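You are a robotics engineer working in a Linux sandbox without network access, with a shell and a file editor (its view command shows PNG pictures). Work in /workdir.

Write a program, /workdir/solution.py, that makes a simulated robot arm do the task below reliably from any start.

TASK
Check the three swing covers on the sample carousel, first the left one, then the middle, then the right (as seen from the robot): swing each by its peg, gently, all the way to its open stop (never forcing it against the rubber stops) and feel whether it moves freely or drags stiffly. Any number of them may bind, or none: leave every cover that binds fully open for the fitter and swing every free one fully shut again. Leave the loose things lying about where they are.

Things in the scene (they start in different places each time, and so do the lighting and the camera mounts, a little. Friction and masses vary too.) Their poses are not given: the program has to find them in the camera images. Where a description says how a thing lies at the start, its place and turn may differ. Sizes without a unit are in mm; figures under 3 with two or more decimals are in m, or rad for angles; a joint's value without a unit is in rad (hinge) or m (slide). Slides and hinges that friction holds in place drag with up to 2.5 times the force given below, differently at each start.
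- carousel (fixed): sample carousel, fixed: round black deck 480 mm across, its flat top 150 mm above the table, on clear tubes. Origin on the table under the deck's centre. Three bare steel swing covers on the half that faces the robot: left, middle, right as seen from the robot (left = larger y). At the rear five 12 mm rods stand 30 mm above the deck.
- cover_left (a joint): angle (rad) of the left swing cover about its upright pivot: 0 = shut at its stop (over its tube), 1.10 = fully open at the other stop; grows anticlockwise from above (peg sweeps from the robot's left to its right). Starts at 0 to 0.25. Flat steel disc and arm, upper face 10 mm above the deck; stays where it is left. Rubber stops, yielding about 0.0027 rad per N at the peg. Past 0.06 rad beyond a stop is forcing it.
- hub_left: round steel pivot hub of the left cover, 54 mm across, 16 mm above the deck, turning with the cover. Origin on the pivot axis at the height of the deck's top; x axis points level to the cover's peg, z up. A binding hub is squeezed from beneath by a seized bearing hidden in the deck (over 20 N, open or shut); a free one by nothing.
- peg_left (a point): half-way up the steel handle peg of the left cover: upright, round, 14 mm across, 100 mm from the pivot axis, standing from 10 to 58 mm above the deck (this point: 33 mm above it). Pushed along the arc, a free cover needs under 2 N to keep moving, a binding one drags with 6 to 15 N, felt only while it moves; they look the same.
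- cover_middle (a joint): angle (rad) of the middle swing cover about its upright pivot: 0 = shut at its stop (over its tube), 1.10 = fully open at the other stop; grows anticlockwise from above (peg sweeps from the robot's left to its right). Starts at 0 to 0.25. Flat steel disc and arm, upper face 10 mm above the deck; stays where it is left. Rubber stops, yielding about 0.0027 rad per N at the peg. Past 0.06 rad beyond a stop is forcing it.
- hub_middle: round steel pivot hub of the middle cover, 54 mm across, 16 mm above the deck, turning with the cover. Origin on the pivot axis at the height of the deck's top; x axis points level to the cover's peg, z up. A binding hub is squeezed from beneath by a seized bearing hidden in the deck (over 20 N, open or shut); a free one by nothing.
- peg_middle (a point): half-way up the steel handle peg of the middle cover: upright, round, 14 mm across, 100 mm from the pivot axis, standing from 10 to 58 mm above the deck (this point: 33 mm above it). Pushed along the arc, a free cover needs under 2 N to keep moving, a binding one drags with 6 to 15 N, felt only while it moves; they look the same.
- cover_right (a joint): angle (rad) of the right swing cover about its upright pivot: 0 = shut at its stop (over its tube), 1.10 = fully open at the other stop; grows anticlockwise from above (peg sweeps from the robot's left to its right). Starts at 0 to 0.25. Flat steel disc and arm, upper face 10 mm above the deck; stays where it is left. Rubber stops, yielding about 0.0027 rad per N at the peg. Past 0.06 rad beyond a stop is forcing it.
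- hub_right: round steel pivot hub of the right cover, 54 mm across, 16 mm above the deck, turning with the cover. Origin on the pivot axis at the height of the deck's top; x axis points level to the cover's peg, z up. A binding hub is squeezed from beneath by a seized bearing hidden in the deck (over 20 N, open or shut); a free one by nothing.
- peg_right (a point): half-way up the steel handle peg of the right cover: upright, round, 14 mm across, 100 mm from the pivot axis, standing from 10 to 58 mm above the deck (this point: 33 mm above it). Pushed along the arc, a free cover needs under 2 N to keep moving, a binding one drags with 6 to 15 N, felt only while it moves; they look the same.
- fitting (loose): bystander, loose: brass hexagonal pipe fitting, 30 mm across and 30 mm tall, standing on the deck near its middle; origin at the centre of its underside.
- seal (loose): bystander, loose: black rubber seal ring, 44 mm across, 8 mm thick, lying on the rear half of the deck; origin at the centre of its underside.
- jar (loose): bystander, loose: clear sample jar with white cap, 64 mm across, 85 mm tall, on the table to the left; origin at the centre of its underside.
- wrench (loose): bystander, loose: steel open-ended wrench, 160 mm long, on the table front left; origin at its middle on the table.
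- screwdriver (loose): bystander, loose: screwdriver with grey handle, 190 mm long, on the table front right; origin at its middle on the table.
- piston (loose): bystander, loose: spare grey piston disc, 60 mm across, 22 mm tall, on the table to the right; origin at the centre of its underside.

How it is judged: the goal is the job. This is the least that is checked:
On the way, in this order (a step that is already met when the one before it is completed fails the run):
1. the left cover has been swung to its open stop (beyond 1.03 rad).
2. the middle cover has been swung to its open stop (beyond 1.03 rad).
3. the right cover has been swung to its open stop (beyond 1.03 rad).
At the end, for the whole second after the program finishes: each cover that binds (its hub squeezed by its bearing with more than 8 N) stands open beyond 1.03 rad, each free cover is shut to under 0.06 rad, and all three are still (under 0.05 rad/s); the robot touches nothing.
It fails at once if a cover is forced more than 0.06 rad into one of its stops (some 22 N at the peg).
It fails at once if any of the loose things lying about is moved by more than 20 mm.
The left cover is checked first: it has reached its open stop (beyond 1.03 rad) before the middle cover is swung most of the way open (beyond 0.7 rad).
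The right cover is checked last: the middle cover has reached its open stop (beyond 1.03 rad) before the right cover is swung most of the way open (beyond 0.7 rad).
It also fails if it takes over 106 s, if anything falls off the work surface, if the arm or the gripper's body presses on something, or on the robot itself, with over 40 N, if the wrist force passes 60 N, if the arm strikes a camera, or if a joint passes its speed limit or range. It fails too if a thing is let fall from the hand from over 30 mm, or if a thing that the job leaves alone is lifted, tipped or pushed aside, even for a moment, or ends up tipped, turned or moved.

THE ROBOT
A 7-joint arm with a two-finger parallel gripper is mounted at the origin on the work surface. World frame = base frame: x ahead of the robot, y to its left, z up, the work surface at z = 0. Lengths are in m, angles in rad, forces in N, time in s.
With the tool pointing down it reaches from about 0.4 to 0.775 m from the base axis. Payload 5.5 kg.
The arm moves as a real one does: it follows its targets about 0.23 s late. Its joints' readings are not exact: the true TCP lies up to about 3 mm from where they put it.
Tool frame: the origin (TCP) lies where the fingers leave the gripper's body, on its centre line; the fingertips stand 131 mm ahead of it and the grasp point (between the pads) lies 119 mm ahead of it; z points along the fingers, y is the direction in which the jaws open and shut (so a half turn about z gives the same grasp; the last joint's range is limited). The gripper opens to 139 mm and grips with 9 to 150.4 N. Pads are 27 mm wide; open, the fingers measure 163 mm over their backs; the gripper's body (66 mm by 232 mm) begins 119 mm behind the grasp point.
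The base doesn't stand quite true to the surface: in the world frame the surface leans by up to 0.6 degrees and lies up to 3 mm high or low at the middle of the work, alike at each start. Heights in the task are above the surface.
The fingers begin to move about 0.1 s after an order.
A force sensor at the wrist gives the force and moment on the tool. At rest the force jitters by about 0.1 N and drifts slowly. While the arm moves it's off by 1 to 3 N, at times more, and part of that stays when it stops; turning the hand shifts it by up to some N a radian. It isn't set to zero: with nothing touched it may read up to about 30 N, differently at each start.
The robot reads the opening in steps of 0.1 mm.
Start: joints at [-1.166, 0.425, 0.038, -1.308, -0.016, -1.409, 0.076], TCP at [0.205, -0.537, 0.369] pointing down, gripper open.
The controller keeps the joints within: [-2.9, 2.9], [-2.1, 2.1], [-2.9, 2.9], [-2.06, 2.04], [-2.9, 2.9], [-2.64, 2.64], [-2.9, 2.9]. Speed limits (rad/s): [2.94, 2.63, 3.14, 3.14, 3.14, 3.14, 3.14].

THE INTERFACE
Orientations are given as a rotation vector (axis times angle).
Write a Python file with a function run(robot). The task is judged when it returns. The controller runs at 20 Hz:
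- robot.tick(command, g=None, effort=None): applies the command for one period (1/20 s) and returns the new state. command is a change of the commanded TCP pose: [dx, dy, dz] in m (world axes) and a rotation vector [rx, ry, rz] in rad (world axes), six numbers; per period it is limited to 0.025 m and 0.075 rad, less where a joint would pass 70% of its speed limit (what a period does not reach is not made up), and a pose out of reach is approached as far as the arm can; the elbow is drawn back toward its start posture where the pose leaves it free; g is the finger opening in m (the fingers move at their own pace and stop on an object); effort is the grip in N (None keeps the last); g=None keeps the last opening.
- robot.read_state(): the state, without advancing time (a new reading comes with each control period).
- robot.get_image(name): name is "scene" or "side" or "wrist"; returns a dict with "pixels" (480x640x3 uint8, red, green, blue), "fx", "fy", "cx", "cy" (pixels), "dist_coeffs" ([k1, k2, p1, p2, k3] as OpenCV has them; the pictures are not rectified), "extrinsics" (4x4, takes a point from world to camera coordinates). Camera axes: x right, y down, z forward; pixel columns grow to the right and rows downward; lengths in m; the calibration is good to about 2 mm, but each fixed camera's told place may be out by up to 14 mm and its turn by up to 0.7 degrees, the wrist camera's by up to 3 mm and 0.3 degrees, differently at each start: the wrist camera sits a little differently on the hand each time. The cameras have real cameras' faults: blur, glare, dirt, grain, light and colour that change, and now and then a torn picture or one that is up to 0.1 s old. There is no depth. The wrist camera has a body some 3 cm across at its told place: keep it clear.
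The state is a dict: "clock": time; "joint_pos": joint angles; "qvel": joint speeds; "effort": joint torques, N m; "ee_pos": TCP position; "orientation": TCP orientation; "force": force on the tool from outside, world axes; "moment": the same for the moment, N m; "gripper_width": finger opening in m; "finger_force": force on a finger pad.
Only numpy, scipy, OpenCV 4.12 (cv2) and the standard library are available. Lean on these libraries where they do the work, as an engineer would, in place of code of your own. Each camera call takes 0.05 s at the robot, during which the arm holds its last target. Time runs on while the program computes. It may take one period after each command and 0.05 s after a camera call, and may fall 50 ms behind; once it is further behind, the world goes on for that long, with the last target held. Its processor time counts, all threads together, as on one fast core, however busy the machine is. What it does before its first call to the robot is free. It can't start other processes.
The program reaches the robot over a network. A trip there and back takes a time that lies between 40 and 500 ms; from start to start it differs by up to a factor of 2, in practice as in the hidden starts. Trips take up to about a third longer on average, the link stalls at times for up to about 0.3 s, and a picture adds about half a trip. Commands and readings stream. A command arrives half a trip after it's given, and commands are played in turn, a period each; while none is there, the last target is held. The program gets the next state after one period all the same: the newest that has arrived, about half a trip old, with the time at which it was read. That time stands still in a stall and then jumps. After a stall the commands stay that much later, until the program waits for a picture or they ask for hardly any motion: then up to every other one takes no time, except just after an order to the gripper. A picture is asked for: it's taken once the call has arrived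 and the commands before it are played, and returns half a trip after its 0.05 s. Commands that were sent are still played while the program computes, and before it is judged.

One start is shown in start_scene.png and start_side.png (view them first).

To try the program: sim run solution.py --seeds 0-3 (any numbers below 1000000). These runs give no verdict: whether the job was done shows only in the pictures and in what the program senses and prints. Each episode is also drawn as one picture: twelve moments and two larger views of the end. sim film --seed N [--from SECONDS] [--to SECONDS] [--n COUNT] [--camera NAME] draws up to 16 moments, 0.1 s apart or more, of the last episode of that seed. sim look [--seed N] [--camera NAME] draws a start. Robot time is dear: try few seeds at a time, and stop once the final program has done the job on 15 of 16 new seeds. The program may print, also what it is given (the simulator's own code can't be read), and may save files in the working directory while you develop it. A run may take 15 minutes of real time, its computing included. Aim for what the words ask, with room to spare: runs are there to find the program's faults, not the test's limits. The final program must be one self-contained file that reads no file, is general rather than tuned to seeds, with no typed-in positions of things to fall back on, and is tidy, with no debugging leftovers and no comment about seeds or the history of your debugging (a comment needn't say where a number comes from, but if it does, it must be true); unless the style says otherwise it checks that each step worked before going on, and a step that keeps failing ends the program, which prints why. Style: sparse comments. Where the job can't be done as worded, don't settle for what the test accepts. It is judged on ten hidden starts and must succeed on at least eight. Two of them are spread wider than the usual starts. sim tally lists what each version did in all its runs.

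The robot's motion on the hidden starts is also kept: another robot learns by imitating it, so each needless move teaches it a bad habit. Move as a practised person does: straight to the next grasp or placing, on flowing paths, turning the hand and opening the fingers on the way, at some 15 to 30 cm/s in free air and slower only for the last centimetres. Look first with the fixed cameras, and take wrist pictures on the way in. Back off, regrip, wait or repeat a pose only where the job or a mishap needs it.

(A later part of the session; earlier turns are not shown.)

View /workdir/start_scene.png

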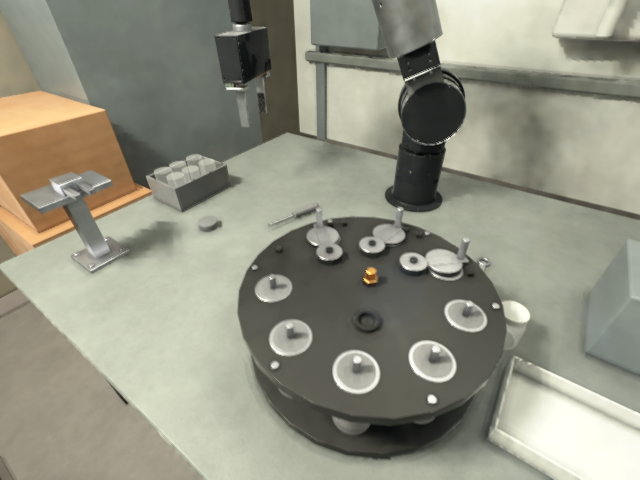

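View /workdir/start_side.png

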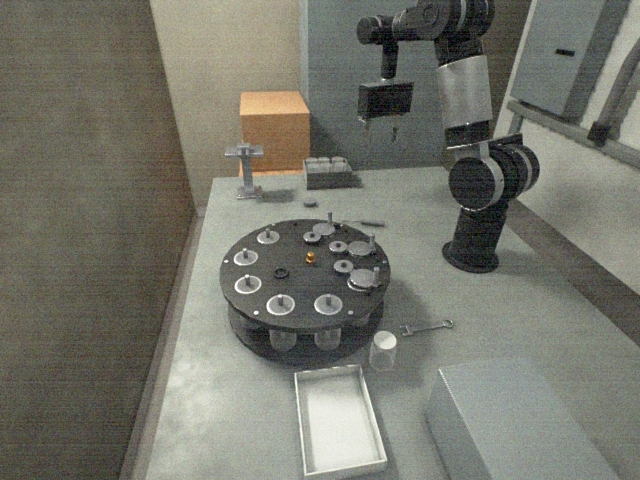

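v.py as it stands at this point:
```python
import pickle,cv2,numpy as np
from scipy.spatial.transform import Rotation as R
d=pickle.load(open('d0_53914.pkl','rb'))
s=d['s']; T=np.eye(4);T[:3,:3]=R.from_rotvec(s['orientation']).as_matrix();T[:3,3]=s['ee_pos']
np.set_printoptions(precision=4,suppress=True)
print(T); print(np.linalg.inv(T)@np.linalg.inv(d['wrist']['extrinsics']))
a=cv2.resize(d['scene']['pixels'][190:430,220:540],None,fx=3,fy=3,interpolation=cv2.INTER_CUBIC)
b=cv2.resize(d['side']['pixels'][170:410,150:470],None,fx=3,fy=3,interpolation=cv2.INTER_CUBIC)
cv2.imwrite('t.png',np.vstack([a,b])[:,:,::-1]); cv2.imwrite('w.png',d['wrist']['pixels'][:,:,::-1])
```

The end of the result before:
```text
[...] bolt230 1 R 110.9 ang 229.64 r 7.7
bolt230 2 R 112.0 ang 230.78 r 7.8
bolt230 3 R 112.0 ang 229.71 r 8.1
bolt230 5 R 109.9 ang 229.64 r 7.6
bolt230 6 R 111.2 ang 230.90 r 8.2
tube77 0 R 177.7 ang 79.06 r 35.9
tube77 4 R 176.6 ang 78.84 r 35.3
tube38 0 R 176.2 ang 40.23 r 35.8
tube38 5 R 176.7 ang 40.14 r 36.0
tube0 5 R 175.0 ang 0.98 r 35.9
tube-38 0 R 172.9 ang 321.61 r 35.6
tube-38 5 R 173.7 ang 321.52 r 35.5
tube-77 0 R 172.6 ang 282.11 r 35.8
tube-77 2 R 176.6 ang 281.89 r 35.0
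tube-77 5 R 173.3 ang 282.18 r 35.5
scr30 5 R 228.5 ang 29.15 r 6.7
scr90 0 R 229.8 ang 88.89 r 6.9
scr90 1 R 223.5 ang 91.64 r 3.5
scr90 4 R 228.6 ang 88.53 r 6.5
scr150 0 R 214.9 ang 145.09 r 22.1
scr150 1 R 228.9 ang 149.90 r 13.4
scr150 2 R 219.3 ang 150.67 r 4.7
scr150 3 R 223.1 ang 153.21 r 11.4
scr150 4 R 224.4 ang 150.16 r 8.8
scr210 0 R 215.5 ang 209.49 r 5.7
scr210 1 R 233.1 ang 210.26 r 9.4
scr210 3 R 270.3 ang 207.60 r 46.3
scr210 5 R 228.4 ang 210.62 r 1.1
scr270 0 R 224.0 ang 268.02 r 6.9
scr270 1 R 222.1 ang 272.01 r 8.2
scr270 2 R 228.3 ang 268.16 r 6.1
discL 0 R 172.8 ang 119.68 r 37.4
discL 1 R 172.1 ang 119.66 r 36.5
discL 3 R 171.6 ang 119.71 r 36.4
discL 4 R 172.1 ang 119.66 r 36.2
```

```bash
cd /workdir; cat > solution.py <<'E'
"""Check the carousel's three swing covers: binding ones stay open, free ones are shut again.

The fingers close loosely round each peg, so the hand can only push it along its arc.
"""
from dataclasses import dataclass

import cv2
import numpy as np
from scipy.ndimage import gaussian_filter1d, map_coordinates
from scipy.optimize import least_squares
from scipy.spatial.transform import Rotation

cv2.setNumThreads(1)

NAMES = ("left", "middle", "right")
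DT = 0.05

# Carousel geometry; bearings are about the deck's centre, 0 at the middle rear tube.
DECK_Z, DECK_R = 0.150, 0.240
HUB_CIRCLE, HUB_BEARINGS = 0.112, np.radians([130.0, 180.0, 230.0])
TUBE_CIRCLE, TUBE_BEARINGS = 0.175, np.radians([-78.5, -39.25, 0.0, 39.25, 78.5])
HUB_R, HUB_H = 0.027, 0.016
BOLT_R, BOLT_H = 0.008, 0.019
TUBE_R, TUBE_H = 0.035, 0.002
DISC_R, DISC_H, DISC_ARM = 0.036, 0.010, 0.0645
PEG_ARM, PEG_D = 0.100, 0.014
OPEN = 1.10
SHUT_SKEW = -0.55  # a shut cover's arm, from the deck's radius through its hub

# Hand: TCP heights above the deck, and finger openings.
HOLD_H, CLEAR_H, LOOK_H = 0.155, 0.213, 0.240
WIDE, LOOSE = 0.042, 0.017
SLACK = (LOOSE - PEG_D) / 2 / PEG_ARM


class Failure(Exception):
    pass


def unit(angle):
    return np.stack([np.cos(angle), np.sin(angle)], -1)


def wrap(angle):
    return (angle + np.pi) % (2 * np.pi) - np.pi


@dataclass
class Carousel:
    centre: np.ndarray
    yaw: float
    z: float
    angles: np.ndarray

    def hub(self, i):
        return self.centre + HUB_CIRCLE * unit(self.yaw + HUB_BEARINGS[i])

    def heading(self, i, angle):
        return self.yaw + HUB_BEARINGS[i] + SHUT_SKEW + angle

    def hand_pose(self, i, angle, height=HOLD_H):
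        """x, y, z, yaw of a hand over the peg, jaws along the arc, camera over the hub."""
        heading = self.heading(i, angle)
        return np.r_[self.hub(i) + PEG_ARM * unit(heading), self.z + height, heading - np.pi]

    def angle_at(self, i, point):
        dx, dy = point[:2] - self.hub(i)
        return wrap(np.arctan2(dy, dx) - self.heading(i, 0.0))


class View:
    """One picture, sampled at world points."""

    def __init__(self, image, wrist=False):
        self.image = image
        self.grey = cv2.cvtColor(image["pixels"], cv2.COLOR_RGB2GRAY).astype(np.float32)
        self.eye = np.linalg.inv(image["extrinsics"])[:3, 3]
        self.clear = np.zeros_like(self.grey)
        self.clear[2:-2, 2:-2] = 1
        if wrist:  # the gripper's body and fingers
            self.clear[325:] = 0
            self.clear[250:, 240:450] = 0

    def sample(self, xy, z):
        im = self.image
        points = np.concatenate([xy, np.broadcast_to(z, xy.shape[:-1])[..., None]], -1)
        p = points @ im["extrinsics"][:3, :3].T + im["extrinsics"][:3, 3]
        p = p[..., :2] / np.maximum(p[..., 2:], 0.01)
        r2 = (p * p).sum(-1, keepdims=True)
        k1, k2 = im["dist_coeffs"][:2]
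        uv = (p * (1 + k1 * r2 + k2 * r2 * r2) * [im["fx"], im["fy"]] + [im["cx"], im["cy"]]).astype(np.float32)
        return (cv2.remap(self.grey, uv, None, cv2.INTER_LINEAR, borderMode=cv2.BORDER_REPLICATE),
                cv2.remap(self.clear, uv, None, cv2.INTER_NEAREST) > 0)


def blur(image, sigma):
    return cv2.GaussianBlur(image, (0, 0), sigma)


def deck_template(yaw, res, angles):
    """Band-passed plan of the steel parts on the deck, rows along x and columns along y."""
    half = round(0.225 / res)
    model = Carousel(np.zeros(2), yaw, 0.0, angles)
    discs = [(TUBE_CIRCLE * unit(yaw + b), TUBE_R) for b in TUBE_BEARINGS]
    for i in range(3):
        discs += [(model.hub(i), HUB_R), (model.hub(i) + DISC_ARM * unit(model.heading(i, angles[i])), DISC_R)]
    plan = np.zeros((2 * half + 1,) * 2, np.uint8)
    for centre, radius in discs:
        row, col = np.round(16 * (centre / res + half)).astype(int)
        cv2.circle(plan, (int(col), int(row)), round(16 * radius / res), 255, -1, cv2.LINE_AA, 4)
    plan = plan.astype(np.float32) / 255
    return plan - blur(plan, 0.012 / res)


def match_deck(view, centre, reach, yaws, res, angles):
    """Best (score, carousel) within reach of centre."""
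    n = round(reach / res)
    axis = res * np.arange(-n - round(0.225 / res), n + round(0.225 / res) + 1)
    grey, seen = view.sample(centre + np.stack(np.meshgrid(axis, axis, indexing="ij"), -1), DECK_Z + 0.008)
    seen = seen.astype(np.float32)
    grey = blur(np.log(grey + 10), 0.7)
    local = blur(grey * seen, 0.012 / res) / (blur(seen, 0.012 / res) + 1e-6)
    plan = np.tanh((grey - local) / 0.15) * seen
    best = (-np.inf, None)
    for yaw in yaws:
        template = deck_template(yaw, res, angles)
        _, score, _, (col, row) = cv2.minMaxLoc(cv2.matchTemplate(plan, template, cv2.TM_CCORR))
        score /= np.abs(template).sum()
        if score > best[0]:
            best = (score, Carousel(centre + res * (np.array([row, col]) - n), yaw, DECK_Z, angles.copy()))
    return best


def find_carousel(arm):
    """Rough pose from the fixed cameras."""
    for _ in range(3):
        found = [match_deck(View(arm.picture(name)), np.array([0.6, 0.0]), 0.33, np.radians(np.arange(-75, 76, 5)),
                            0.006, np.full(3, 0.12)) for name in ("scene", "side")]
        (low, b), (high, a) = sorted(found, key=lambda f: f[0])
        print("fixed", found)
        if low > 0.25 and np.linalg.norm(a.centre - b.centre) < 0.06 and abs(a.yaw - b.yaw) < 0.2:
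            return Carousel((a.centre + b.centre) / 2, (a.yaw + b.yaw) / 2, DECK_Z, a.angles)
        if high > 0.5:
            return a
    raise Failure("the fixed cameras do not show the carousel")


# Circles seen from the wrist: three hubs, their dark bolts, three cover discs, five tube rims.
RADII = np.repeat([HUB_R, BOLT_R, DISC_R, TUBE_R], [3, 3, 3, 5])
HEIGHTS = np.repeat([HUB_H, BOLT_H, DISC_H, TUBE_H], [3, 3, 3, 5])
SIDES = np.repeat([0.010, 0.003, 0.004, 0.002], [3, 3, 3, 5])
BRIGHT = np.repeat([1, -1, 1, 1], [3, 3, 3, 5])
RAYS = np.repeat([48, 20, 64, 24], [3, 3, 3, 5])
FIRST_DISC = 6


def circle_centres(model):
    covers = np.arange(3)
    hubs = model.hub(covers)
    return np.vstack([hubs, hubs, hubs + DISC_ARM * unit(model.heading(covers, model.angles)),
                      model.centre + TUBE_CIRCLE * unit(model.yaw + TUBE_BEARINGS)])


def outline(view, model):
    """Circle index and outward normal of each outline point that should show as a clean edge."""
    circle = np.repeat(np.arange(len(RAYS)), RAYS)
    bearing = np.concatenate([np.linspace(-np.pi, np.pi, n, endpoint=False) for n in RAYS])
    cover = circle % 3
    normal = unit(model.heading(cover, model.angles[cover]) + bearing)
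    points = circle_centres(model)[circle] + RADII[circle, None] * normal
    is_hub, is_disc = circle < 3, circle // 3 == 2
    keep = ~(is_hub & (np.abs(bearing) < 0.7))
    keep &= ~(is_disc & ((np.abs(bearing) < 0.6) | (np.abs(bearing) > 2.55)))
    keep &= ~(is_disc & (bearing < 0) & (model.angles[cover] < 0.8))  # the tube's rim peeps out here
    slant = ((view.eye[:2] - points) * normal).sum(1) / (view.eye[2] - model.z)
    keep &= is_disc | (slant * SIDES[circle] < 0.0008)
    return circle[keep], normal[keep]


def edge_strength(view, model, circle, normal, offsets):
    """Step in brightness across the outline, at each offset along its normal."""
    radius = RADII[circle, None] + offsets
    xy = circle_centres(model)[circle, None] + radius[..., None] * normal[:, None]
    grey, seen = view.sample(xy, model.z + HEIGHTS[circle, None])
    step = offsets[1] - offsets[0]
    slope = gaussian_filter1d(grey, 0.0006 / step, axis=1, order=1, mode="nearest") * 0.001 / step
    return -BRIGHT[circle, None] * slope * seen.all(1, keepdims=True), xy, seen.all(1)


def scan_angle(view, model, i, candidates):
    """The candidate angle at which cover i's leading edge shows best."""
    heading = model.heading(i, candidates)
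    normal = unit(heading[:, None] + np.linspace(0.6, 2.5, 24))
    centre = (model.hub(i) + DISC_ARM * unit(heading))[:, None]
    inner, seen = view.sample(centre + (DISC_R - 0.0015) * normal, model.z + DISC_H)
    outer, _ = view.sample(centre + (DISC_R + 0.0015) * normal, model.z + DISC_H)
    if seen.mean() < 0.4:
        return model.angles[i]
    return candidates[np.argmax((np.tanh((inner - outer) / 40) * seen).sum(1))]


def fit_carousel(view, guess, scans):
    """Fit the outlines; returns the carousel and which covers were measured well."""
    model = Carousel(guess.centre, guess.yaw, guess.z, guess.angles.copy())
    prior = np.r_[guess.centre, guess.yaw, DECK_Z, guess.angles, 0.0]
    spread = np.array([0.01, 0.01, 0.05, 0.002, 0.3, 0.3, 0.3, 0.0004])
    bloom = 0.0
    for n, reach in enumerate((0.007, 0.004, 0.002)):
        if n < 2:
            for i, candidates in scans.items():
                model.angles[i] = scan_angle(view, model, i, candidates)
        circle, normal = outline(view, model)
        strength, xy, seen = edge_strength(view, model, circle, normal, np.arange(-reach, reach + 1e-6, 0.0002))
        sharp = strength.max(1) > 4
        if sharp.sum() < 30:
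            return guess, np.zeros(3, bool)
        expected = np.bincount(circle[seen], minlength=len(RAYS))
        edges = xy[np.arange(len(xy)), strength.argmax(1)][sharp]
        circle = circle[sharp]
        rays = (edges - view.eye[:2]) / (model.z + HEIGHTS[circle] - view.eye[2])[:, None]

        def misfit(x):
            trial = Carousel(x[:2], x[2], x[3], x[4:7])
            points = view.eye[:2] + rays * (trial.z + HEIGHTS[circle] - view.eye[2])[:, None]
            gaps = np.linalg.norm(points - circle_centres(trial)[circle], axis=1) - RADII[circle]
            return np.r_[(gaps - x[7] * BRIGHT[circle]) / (0.2 * reach), (x - prior) / spread]

        fit = least_squares(misfit, np.r_[model.centre, model.yaw, model.z, model.angles, bloom], loss="cauchy",
                            x_scale=spread, max_nfev=12, xtol=1e-5, ftol=1e-4)
        model, bloom = Carousel(fit.x[:2], fit.x[2], fit.x[3], fit.x[4:7].copy()), fit.x[7]
    close = np.bincount(circle[np.abs(fit.fun[:len(circle)]) < 2], minlength=len(RAYS))
    pivots = close[:3] + close[3:6]
    discs = close[FIRST_DISC:FIRST_DISC + 3]
    good = (discs >= np.maximum(8, 0.5 * expected[FIRST_DISC:FIRST_DISC + 3])) & (pivots.sum() >= 35)
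    print("fit", np.round(fit.x, 4), close, expected)
    model.angles[~good] = guess.angles[~good]
    return model, good


def ease(t):
    t = np.clip(t, 0, 1)
    return t * t * (3 - 2 * t)


def pointing_down(yaw):
    return Rotation.from_euler("xz", [np.pi, yaw])


class Arm:
    """Streams targets (x, y, z, yaw) for a hand that points down."""

    def __init__(self, robot):
        self.robot = robot
        self.state = robot.read_state()
        self.rotation = Rotation.from_rotvec(self.state["orientation"])
        x_axis = self.rotation.as_matrix()[:, 0]
        self.pose = np.r_[self.state["ee_pos"], np.arctan2(x_axis[1], x_axis[0])]

    def step(self, pose, opening=None):
        rotation = pointing_down(pose[3])
        command = np.r_[pose[:3] - self.pose[:3], (rotation * self.rotation.inv()).as_rotvec()]
        self.state = self.robot.tick(command, opening, 40.0)
        self.pose, self.rotation = np.array(pose), rotation

    def picture(self, name):
        image = self.robot.get_image(name)
        self.state = self.robot.read_state()
        return image

    def travel(self, goal, height, opening):
        """Rise to height, cross and sink to goal in one blended move."""
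        start = self.pose
        across = (goal - start) * [1, 1, 0, 1]
        rise, sink = height - start[2], height - goal[2]
        t_rise, t_sink = (0.3 + abs(d) / 0.18 if abs(d) > 0.002 else DT for d in (rise, sink))
        t_cross = max(0.3 + np.linalg.norm(across[:2]) / 0.24, abs(across[3]) / 0.85)
        cross_from = 0.55 * t_rise if start[2] < DECK_Z + CLEAR_H - 0.02 else 0.0
        sink_from = max(cross_from + t_cross - 0.4 * t_sink, t_rise)
        for t in np.arange(DT, max(sink_from + t_sink, cross_from + t_cross) + DT, DT):
            pose = start + across * ease((t - cross_from) / t_cross)
            pose[2] += rise * ease(t / t_rise) - sink * ease((t - sink_from) / t_sink)
            self.step(pose, opening)
E
cat > exp1.py <<'E'
exec(open('solution.py').read())
import pickle,time
class Rec:
    def __init__(s,r): s.r=r;s.log=[];s.ims=[];s.tag=''
    def read_state(s): return s.r.read_state()
    def tick(s,c,g=None,e=None):
        st=s.r.tick(c,g,e); s.log.append((s.tag,np.array(c),g,st)); return st
    def get_image(s,n):
        im=s.r.get_image(n); s.ims.append((n,im,s.r.read_state(),s.tag)); return im
def run(robot):
    robot=Rec(robot); M=[]
    try:
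        arm=Arm(robot); m=find_carousel(arm); print(arm.state['clock'])
        g=m.hand_pose(0,.12,LOOK_H); arm.travel(g,g[2],WIDE)
        v=View(arm.picture('wrist'),True)
        sc,m=match_deck(v,m.centre,.042,m.yaw+np.radians(np.arange(-9,10,1.5)),.003,m.angles); print(sc,m)
        A=np.arange(-.03,.3,.01)
        m,good=fit_carousel(v,m,{0:A,1:A,2:A}); print(good)
        assert good[0]
        for i in range(3):
            robot.tag='go%d'%i
            arm.travel(m.hand_pose(i,m.angles[i]),max(arm.pose[2],m.z+CLEAR_H),WIDE)
            for k in range(5): arm.step(arm.pose)
            m,good=fit_carousel(View(arm.picture('wrist'),True),m,{j:A for j in range(i,3)}); print(good)
            import copy; M.append(copy.deepcopy(m))
            a=m.angles[i]; p0=arm.pose; p1=m.hand_pose(i,a); p1[2]=p0[2];H=p0[2]-m.z
            robot.tag='close%d'%i
            for t in np.linspace(0,1,12): arm.step(p0+(p1-p0)*ease(t),LOOSE)
            def f(): return -arm.state['force'][:2]@unit(m.heading(i,m.angle_at(i,arm.state['ee_pos']))+np.pi/2)
            for sgn,b in ((1,1.03),(-1,.07)):
                robot.tag='swing%d%+d'%(i,sgn); F=[]
                for t in np.linspace(0,1,45): arm.step(m.hand_pose(i,a+(b-a)*ease(t),H)); F.append(sgn*f())
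                ref=np.median(F[-10:]); a=b; robot.tag='creep%d%+d'%(i,sgn)
                for k in range(70):
                    a+=sgn*.0025; arm.step(m.hand_pose(i,a,H))
                    if sgn*f()>ref+4: break
                robot.tag='hold%d%+d'%(i,sgn)
                for k in range(10): arm.step(arm.pose)
                am=m.angle_at(i,arm.state['ee_pos']); m2=copy.deepcopy(m); m2.angles[i]=am-sgn*SLACK
                m2,good=fit_carousel(View(arm.picture('wrist'),True),m2,{i:am+np.arange(-.1,.1,.01)})
                print(i,sgn,'cmd %.3f hand %.3f seen %.3f ref %.1f f %.1f'%(a,am,m2.angles[i],ref,sgn*f()),good)
                robot.tag='back%d%+d'%(i,sgn)
                for k in range(8): a-=sgn*.004; arm.step(m.hand_pose(i,a,H))
                for k in range(8): arm.step(arm.pose)
            m.angles[i]=0
        arm.travel(arm.pose+[0,0,.07,0],arm.pose[2]+.07,WIDE)
    finally:
        pickle.dump((robot.log,robot.ims,[vars(x) for x in M]),open('e1_%d.pkl'%(abs(robot.ims[0][2]['force'][0])*1e4),'wb'))
E
python3 - <<'E'
exec(open('solution.py').read())
import pickle,time
d=pickle.load(open('d0_53914.pkl','rb'))
class A:
    def picture(s,n): return d[n]
t=time.time();m0=find_carousel(A());print(m0,time.time()-t)
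o,l=pickle.load(open('p1.pkl','rb'))
for im,s in o:
    t=time.time();v=View(im,True)
    sc,m=match_deck(v,m0.centre,.042,m0.yaw+np.radians(np.arange(-9,10,1.5)),.003,m0.angles); t1=time.time()
    a=np.arange(-.03,.3,.01);print(sc,m.centre,m.yaw);print(fit_carousel(v,m,{0:a,1:a,2:a})[1],t1-t,time.time()-t1)
E
```

```text
fixed [(np.float32(0.31019795), Carousel(centre=array([ 0.6  , -0.144]), yaw=np.float64(-0.5235987755982988), z=0.15, angles=array([0.12, 0.12, 0.12]))), (np.float32(0.22248419), Carousel(centre=array([ 0.606, -0.114]), yaw=np.float64(-0.4363323129985824), z=0.15, angles=array([0.12, 0.12, 0.12])))]
fixed [(np.float32(0.31019795), Carousel(centre=array([ 0.6  , -0.144]), yaw=np.float64(-0.5235987755982988), z=0.15, angles=array([0.12, 0.12, 0.12]))), (np.float32(0.22248419), Carousel(centre=array([ 0.606, -0.114]), yaw=np.float64(-0.4363323129985824), z=0.15, angles=array([0.12, 0.12, 0.12])))]
fixed [(np.float32(0.31019795), Carousel(centre=array([ 0.6  , -0.144]), yaw=np.float64(-0.5235987755982988), z=0.15, angles=array([0.12, 0.12, 0.12]))), (np.float32(0.22248419), Carousel(centre=array([ 0.606, -0.114]), yaw=np.float64(-0.4363323129985824), z=0.15, angles=array([0.12, 0.12, 0.12])))]
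Traceback (most recent call last):
  File "<stdin>", line 6, in <module>
  File "<string>", line 145, in find_carousel
Failure: the fixed cameras do not show the carousel
```

```bash
cd /workdir; python3 - <<'E'
exec(open('solution.py').read())
import pickle,time
d=pickle.load(open('d0_53914.pkl','rb'))
out=[]
for n,c in (('scene',(.6,-.144)),('side',(.606,-.114))):
    res=.006;axis=res*np.arange(-38,39)
    grey,seen=View(d[n]).sample(np.array(c)+np.stack(np.meshgrid(axis,axis,indexing='ij'),-1),.158)
    grey=blur(np.log(grey+10),.7); plan=np.tanh((grey-blur(grey,2))/.15); out.append(plan)
T=deck_template(-.5,res,np.full(3,.12)); out.append(T*2); print([(p*T).sum()/abs(T).sum() for p in out])
cv2.imwrite('t.png',cv2.resize(np.clip(np.hstack(out)*127+128,0,255),None,fx=6,fy=6))
E
```

View /workdir/t.png

```text
[np.float32(0.3368811), np.float32(0.19127178), np.float32(0.48474485)]
[ WARN:0@0.334] global loadsave.cpp:1063 imwrite_ Unsupported depth image for selected encoder is fallbacked to CV_8U.
```

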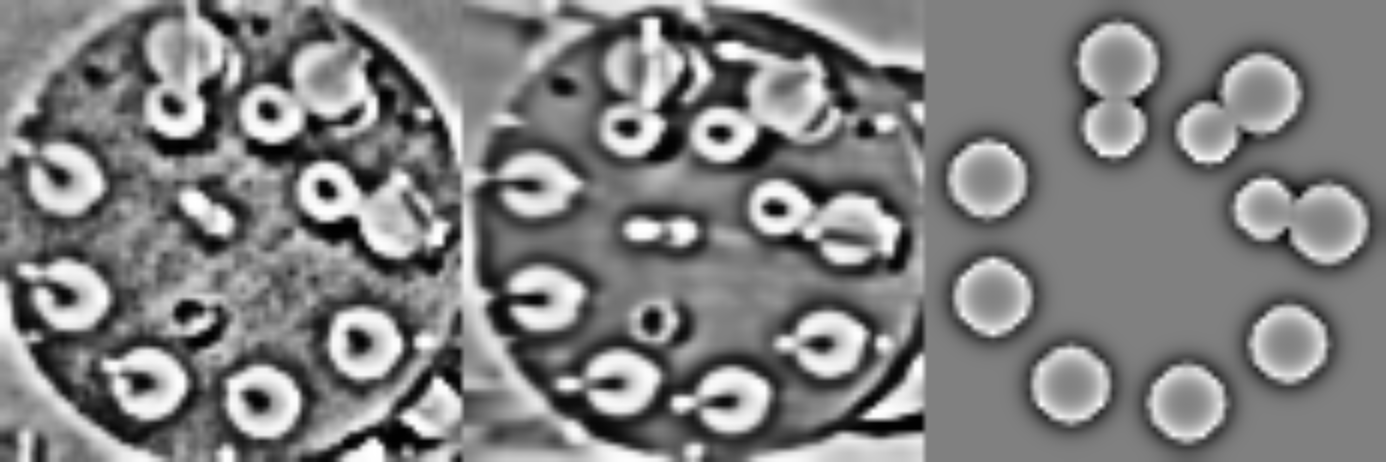

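```bash
cd /workdir; python3 - <<'E'
s=open('solution.py').read()
a=s.index("    plan = np.zeros((2 * half"); b=s.index("def match_deck")
s=s[:a]+'''    axis = (res * np.arange(-half, half + 1)).astype(np.float32)
    inside = np.max([radius - np.hypot(axis[:, None] - x, axis - y) for (x, y), radius in discs], axis=0)
    plan = np.clip(0.5 + inside / (1.5 * res), 0, 1).astype(np.float32)
    return plan - blur(plan, BAND)


'''+s[b:]
s=s.replace("blur(grey * seen, 0.012 / res) / (blur(seen, 0.012 / res)","blur(grey * seen, BAND) / (blur(seen, BAND)")
s=s.replace("class Failure","BAND = 4.0  # plan pixels\n\n\nclass Failure",1).replace("\n\n\nBAND","\n\nBAND")
open('solution.py','w').write(s)
E
cat > t1.py <<'E'
exec(open('solution.py').read())
import pickle,time
np.set_printoptions(suppress=True,linewidth=200)
d=pickle.load(open('d0_53914.pkl','rb'))
class A:
    def picture(s,n): return d[n]
t=time.time();m0=find_carousel(A());print(m0,time.time()-t)
o,l=pickle.load(open('p1.pkl','rb'))
for im,s in o:
    t=time.time();v=View(im,True)
    sc,m=match_deck(v,m0.centre,.04,m0.yaw+np.radians(np.arange(-8,9,2)),.004,m0.angles); t1=time.time()
    a=np.arange(-.03,.3,.01);print(sc,m.centre,m.yaw);print(fit_carousel(v,m,{0:a,1:a,2:a})[1],t1-t,time.time()-t1)
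E
python3 t1.py
```

```text
fixed [(np.float32(0.48468208), Carousel(centre=array([ 0.594, -0.15 ]), yaw=np.float64(-0.4363323129985824), z=0.15, angles=array([0.12, 0.12, 0.12]))), (np.float32(0.43060568), Carousel(centre=array([ 0.606, -0.114]), yaw=np.float64(-0.4363323129985824), z=0.15, angles=array([0.12, 0.12, 0.12])))]
Carousel(centre=array([ 0.6  , -0.132]), yaw=np.float64(-0.4363323129985824), z=0.15, angles=array([0.12, 0.12, 0.12])) 0.08273887634277344
0.26885372 [ 0.612 -0.136] -0.5061454830783556
fit [ 0.6107 -0.136  -0.4946  0.1493  0.0639  0.12    0.12    0.0008] [ 4  0 18  1  0 18 18  0  0 23 24 14 24 24] [13  0 18 20  0 20 19  0  0 24 24 14 24 24]
[ True False False] 0.03129935264587402 0.030323266983032227
0.26991314 [ 0.608 -0.136] -0.5061454830783556
fit [ 0.6098 -0.1376 -0.4946  0.1465  0.0472  0.1569  0.1433  0.0005] [27 37 22 16 15 18 13  7 19  7  0  0  0  4] [27 37 23 20 20 20 19  7 19  8  0  0  0 12]
[ True False  True] 0.023996829986572266 0.02475285530090332
0.23526819 [ 0.612 -0.14 ] -0.5061454830783556
fit [ 0.61   -0.1395 -0.497   0.1503  0.0437  0.1764  0.143   0.0002] [ 6 37 32 13 15 20 19 19 13 20  0  0  0  0] [ 7 37 37 15 20 20 19 19 13 22  0  0  0  0]
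[ True  True  True] 0.023895978927612305 0.022805452346801758
0.2303074 [ 0.608 -0.14 ] -0.5061454830783556
fit [ 0.6094 -0.1384 -0.4976  0.1478  0.0469  0.1641  0.1398  0.0002] [24 37 16 16 20 17 13 13 19  0  0  0  0  2] [24 37 22 20 20 17 19 13 19  0  0  0  0  6]
[ True  True  True] 0.023041248321533203 0.029652118682861328
0.22066462 [ 0.608 -0.136] -0.5061454830783556
fit [ 0.6103 -0.1372 -0.4948  0.1501  0.0465  0.147   0.12    0.0001] [13 22  0  6 17  0 11 19  0  0  0  0 10 24] [37 22  0 20 18  0 11 19  0  0  0  0 10 24]
[ True  True False] 0.024232864379882812 0.02288675308227539
0.21955538 [ 0.612 -0.136] -0.5061454830783556
fit [ 0.611  -0.1364 -0.4957  0.1499  0.12    0.12    0.1569  0.0008] [ 0  7 14  0  0 12  0  0 14 16 22 24 24  0] [ 0  9 19  0  1 16  0  0 19 24 24 24 24  0]
[False False False] 0.0225527286529541 0.02048325538635254
0.17569803 [ 0.612 -0.14 ] -0.5061454830783556
fit [ 0.6106 -0.1396 -0.5003  0.1504  0.12    0.1881  0.1584 -0.0001] [ 0  9 22  0 15 20  0 18 19  4  0  0  0  0] [ 0 10 23  0 20 20  0 19 19  4  0  0  0  0]
[False  True  True] 0.022143840789794922 0.01779770851135254
```

```bash
cd /workdir; sed -i 's/m.centre,.042,m.yaw+np.radians(np.arange(-9,10,1.5)),.003/m.centre,.04,m.yaw+np.radians(np.arange(-8,9,2)),.004/; s/^import pickle,time/import pickle,time\nnp.set_printoptions(suppress=True,linewidth=200)/' exp1.py; sim run exp1.py --seeds 0; ls; python3 -c "import matplotlib"
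```

```text
seed 0: ran (54.86 s, 0.05 s of it while the program computed)
  peaks (forces smoothed over 0.04 s; joint_speed as a share of its limit): {'wrist_N': 16.3, 'joint_speed': 0.54}
  printed:
    fixed [(np.float32(0.48468208), Carousel(centre=array([ 0.594, -0.15 ]), yaw=np.float64(-0.4363323129985824), z=0.15, angles=array([0.12, 0.12, 0.12]))), (np.float32(0.43060568), Carousel(centre=array([ 0.606, -0.114]), yaw=np.float64(-0.4363323129985824), z=0.15, angles=array([0.12, 0.12, 0.12])))]
    0.5083
    0.2487849 Carousel(centre=array([ 0.608, -0.136]), yaw=np.float64(-0.5061454830783556), z=0.15, angles=array([0.12, 0.12, 0.12]))
    fit [ 0.6106 -0.1367 -0.4921  0.1503  0.0362  0.1378  0.12    0.0006] [17  4  0 13 16  0 19 19  0  0  0  0 17 24] [37  9  0 20 20  0 19 19  0  0  0  0 17 24]
    [ True  True False]
    fit [ 0.6094 -0.1378 -0.4924  0.1527  0.0244  0.0898  0.12   -0.0002] [37  0  0 14  0  0 15  4  0  0  0  0  3 24] [37  0  0 20  0  0 15  4  0  0  0  0  4 24]
    [ True False False]
    fit [ 0.6074 -0.1402 -0.4979  0.1472  1.114   0.1494  0.12    0.    ] [37 23  0 19 16  0 22 16  0  0  0  0  0  2] [37 23  0 20 16  0 31 19  0  0  0  0  0  6]
    0 1 cmd 1.157 hand 1.148 seen 1.114 ref 10.2 f 19.4 [ True  True False]
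    fit [ 0.6097 -0.138  -0.4928  0.1527 -0.0249  0.1378  0.12   -0.0003] [37  0  0 12  0  0 15  0  0  0  0  0  3 24] [37  0  0 20  0  0 15  0  0  0  0  0  4 24]
    0 -1 cmd -0.058 hand -0.052 seen -0.025 ref -4.4 f 5.2 [ True False False]
    fit [ 0.6088 -0.1387 -0.4971  0.1494  0.0075  0.1551  0.1184  0.0002] [23 37  0 14 18  0 19 16 10  0  0  0  0  0] [23 37  0 18 20  0 19 16 10  0  0  0  0  0]
    [ True  True  True]
    fit [ 0.6096 -0.1412 -0.4991  0.1501  0.0075  1.1221  0.1293  0.0001] [ 0 37 11  0 18 14  0 26 19  0  0  0  0  0] [ 0 37 24  0 20 15  0 31 19  0  0  0  0  0]
    1 1 cmd 1.167 hand 1.153 seen 1.122 ref 11.4 f 21.2 [False  True  True]
    fit [ 0.609  -0.1386 -0.4981  0.1493  0.0113 -0.0279  0.1184  0.0002] [23 37  0 13 19  0 19 16  0  0  0  0  0  0] [23 37  0 18 20  0 19 16  0  0  0  0  0  0]
    1 -1 cmd -0.070 hand -0.053 seen -0.028 ref -9.3 f 0.9 [ True  True False]
    fit [ 0.6098 -0.1401 -0.4989  0.1502  0.0075  0.0113  0.15    0.0002] [ 2 23 36  0 14 20  0 13 16  5  0  0  0  0] [ 2 23 37  0 18 20  0 19 16  8  0  0  0  0]
    [False  True  True]
    fit [ 0.6112 -0.1418 -0.5031  0.1532  0.0075  0.0113  1.126  -0.0001] [ 0  0 36  0  0 16  0  0 26 24  0  0  0  0] [ 0  0 37  0  0 20  0  0 29 24  0  0  0  0]
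    2 1 cmd 1.167 hand 1.151 seen 1.126 ref 7.3 f 15.3 [False False  True]
    fit [ 0.6096 -0.1394 -0.4978  0.1503  0.0075  0.013  -0.0407  0.0001] [ 5 23 36  5 15 20  0 14 15  3  0  0  0  0] [ 5 23 37 13 18 20  0 19 15  4  0  0  0  0]
    2 -1 cmd -0.085 hand -0.062 seen -0.041 ref -5.4 f 5.2 [False  True  True]
seed 0 drawn, picture: /workdir/pics/film_3_0.png
1 run
d0_53914.pkl
e1_53531.pkl
exp1.py
geo.py
lib.py
p1.pkl
pics
probe0.py
probe1.py
solution.py
start_scene.png
start_side.png
t.png
t1.py
v.py
w.png
Traceback (most recent call last):
  File "<string>", line 1, in <module>
    import matplotlib
ModuleNotFoundError: No module named 'matplotlib'
```

```bash
cd /workdir; cat > plot.py <<'E'
import sys,pickle
exec(open('solution.py').read())
log,ims,M=pickle.load(open(sys.argv[1],'rb'))
W,H=1600,480; out=[]
for i in range(3):
    m=Carousel(**M[i]); L=[l for l in log if str(i) in l[0][:6] and not l[0].startswith('go')]
    S=[l[3] for l in L]; t=np.array([s['clock'] for s in S]); t-=t[0]
    a=np.array([m.angle_at(i,s['ee_pos']) for s in S]); F=np.array([s['force'] for s in S]); F-=F[:4].mean(0)
    Mo=np.array([s['moment'] for s in S]); Mo-=Mo[:4].mean(0)
    u=unit(m.heading(i,a)); tn=unit(m.heading(i,a)+np.pi/2)
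    im=np.full((H,W,3),255,'u1')
    for y in range(-20,21,2): cv2.line(im,(0,240-y*12),(W,240-y*12),(225,)*3 if y%10 else (150,)*3)
    for y,c in ((a*10,(0,0,0)),(-(F[:,:2]*tn).sum(1),(0,0,255)),((F[:,:2]*u).sum(1),(0,160,0)),(F[:,2],(255,180,0)),(np.array([s['finger_force'] for s in S]),(255,0,255)),(np.array([s['gripper_width']*1e3-17-15 for s in S]),(0,150,255)),((Mo[:,:2]*u).sum(1)/.25,(255,0,0))):
        cv2.polylines(im,[np.c_[t/t[-1]*W,240-y*12].astype('i4')],False,c,1,cv2.LINE_AA)
    for k in range(1,len(L)):
        if L[k][0]!=L[k-1][0]: cv2.putText(im,'|'+L[k][0],(int(t[k]/t[-1]*W),15),0,.45,(0,0,0))
    out.append(im)
cv2.imwrite('t.png',np.vstack(out))
a=[x[1]['pixels'] for x in ims if x[0]=='wrist'][:6]
cv2.imwrite('w.png',np.vstack([np.hstack(a[i:i+2]) for i in (0,2,4)])[:,:,::-1])
E
python3 plot.py e1_53531.pkl
```

View /workdir/t.png

View /workdir/w.png

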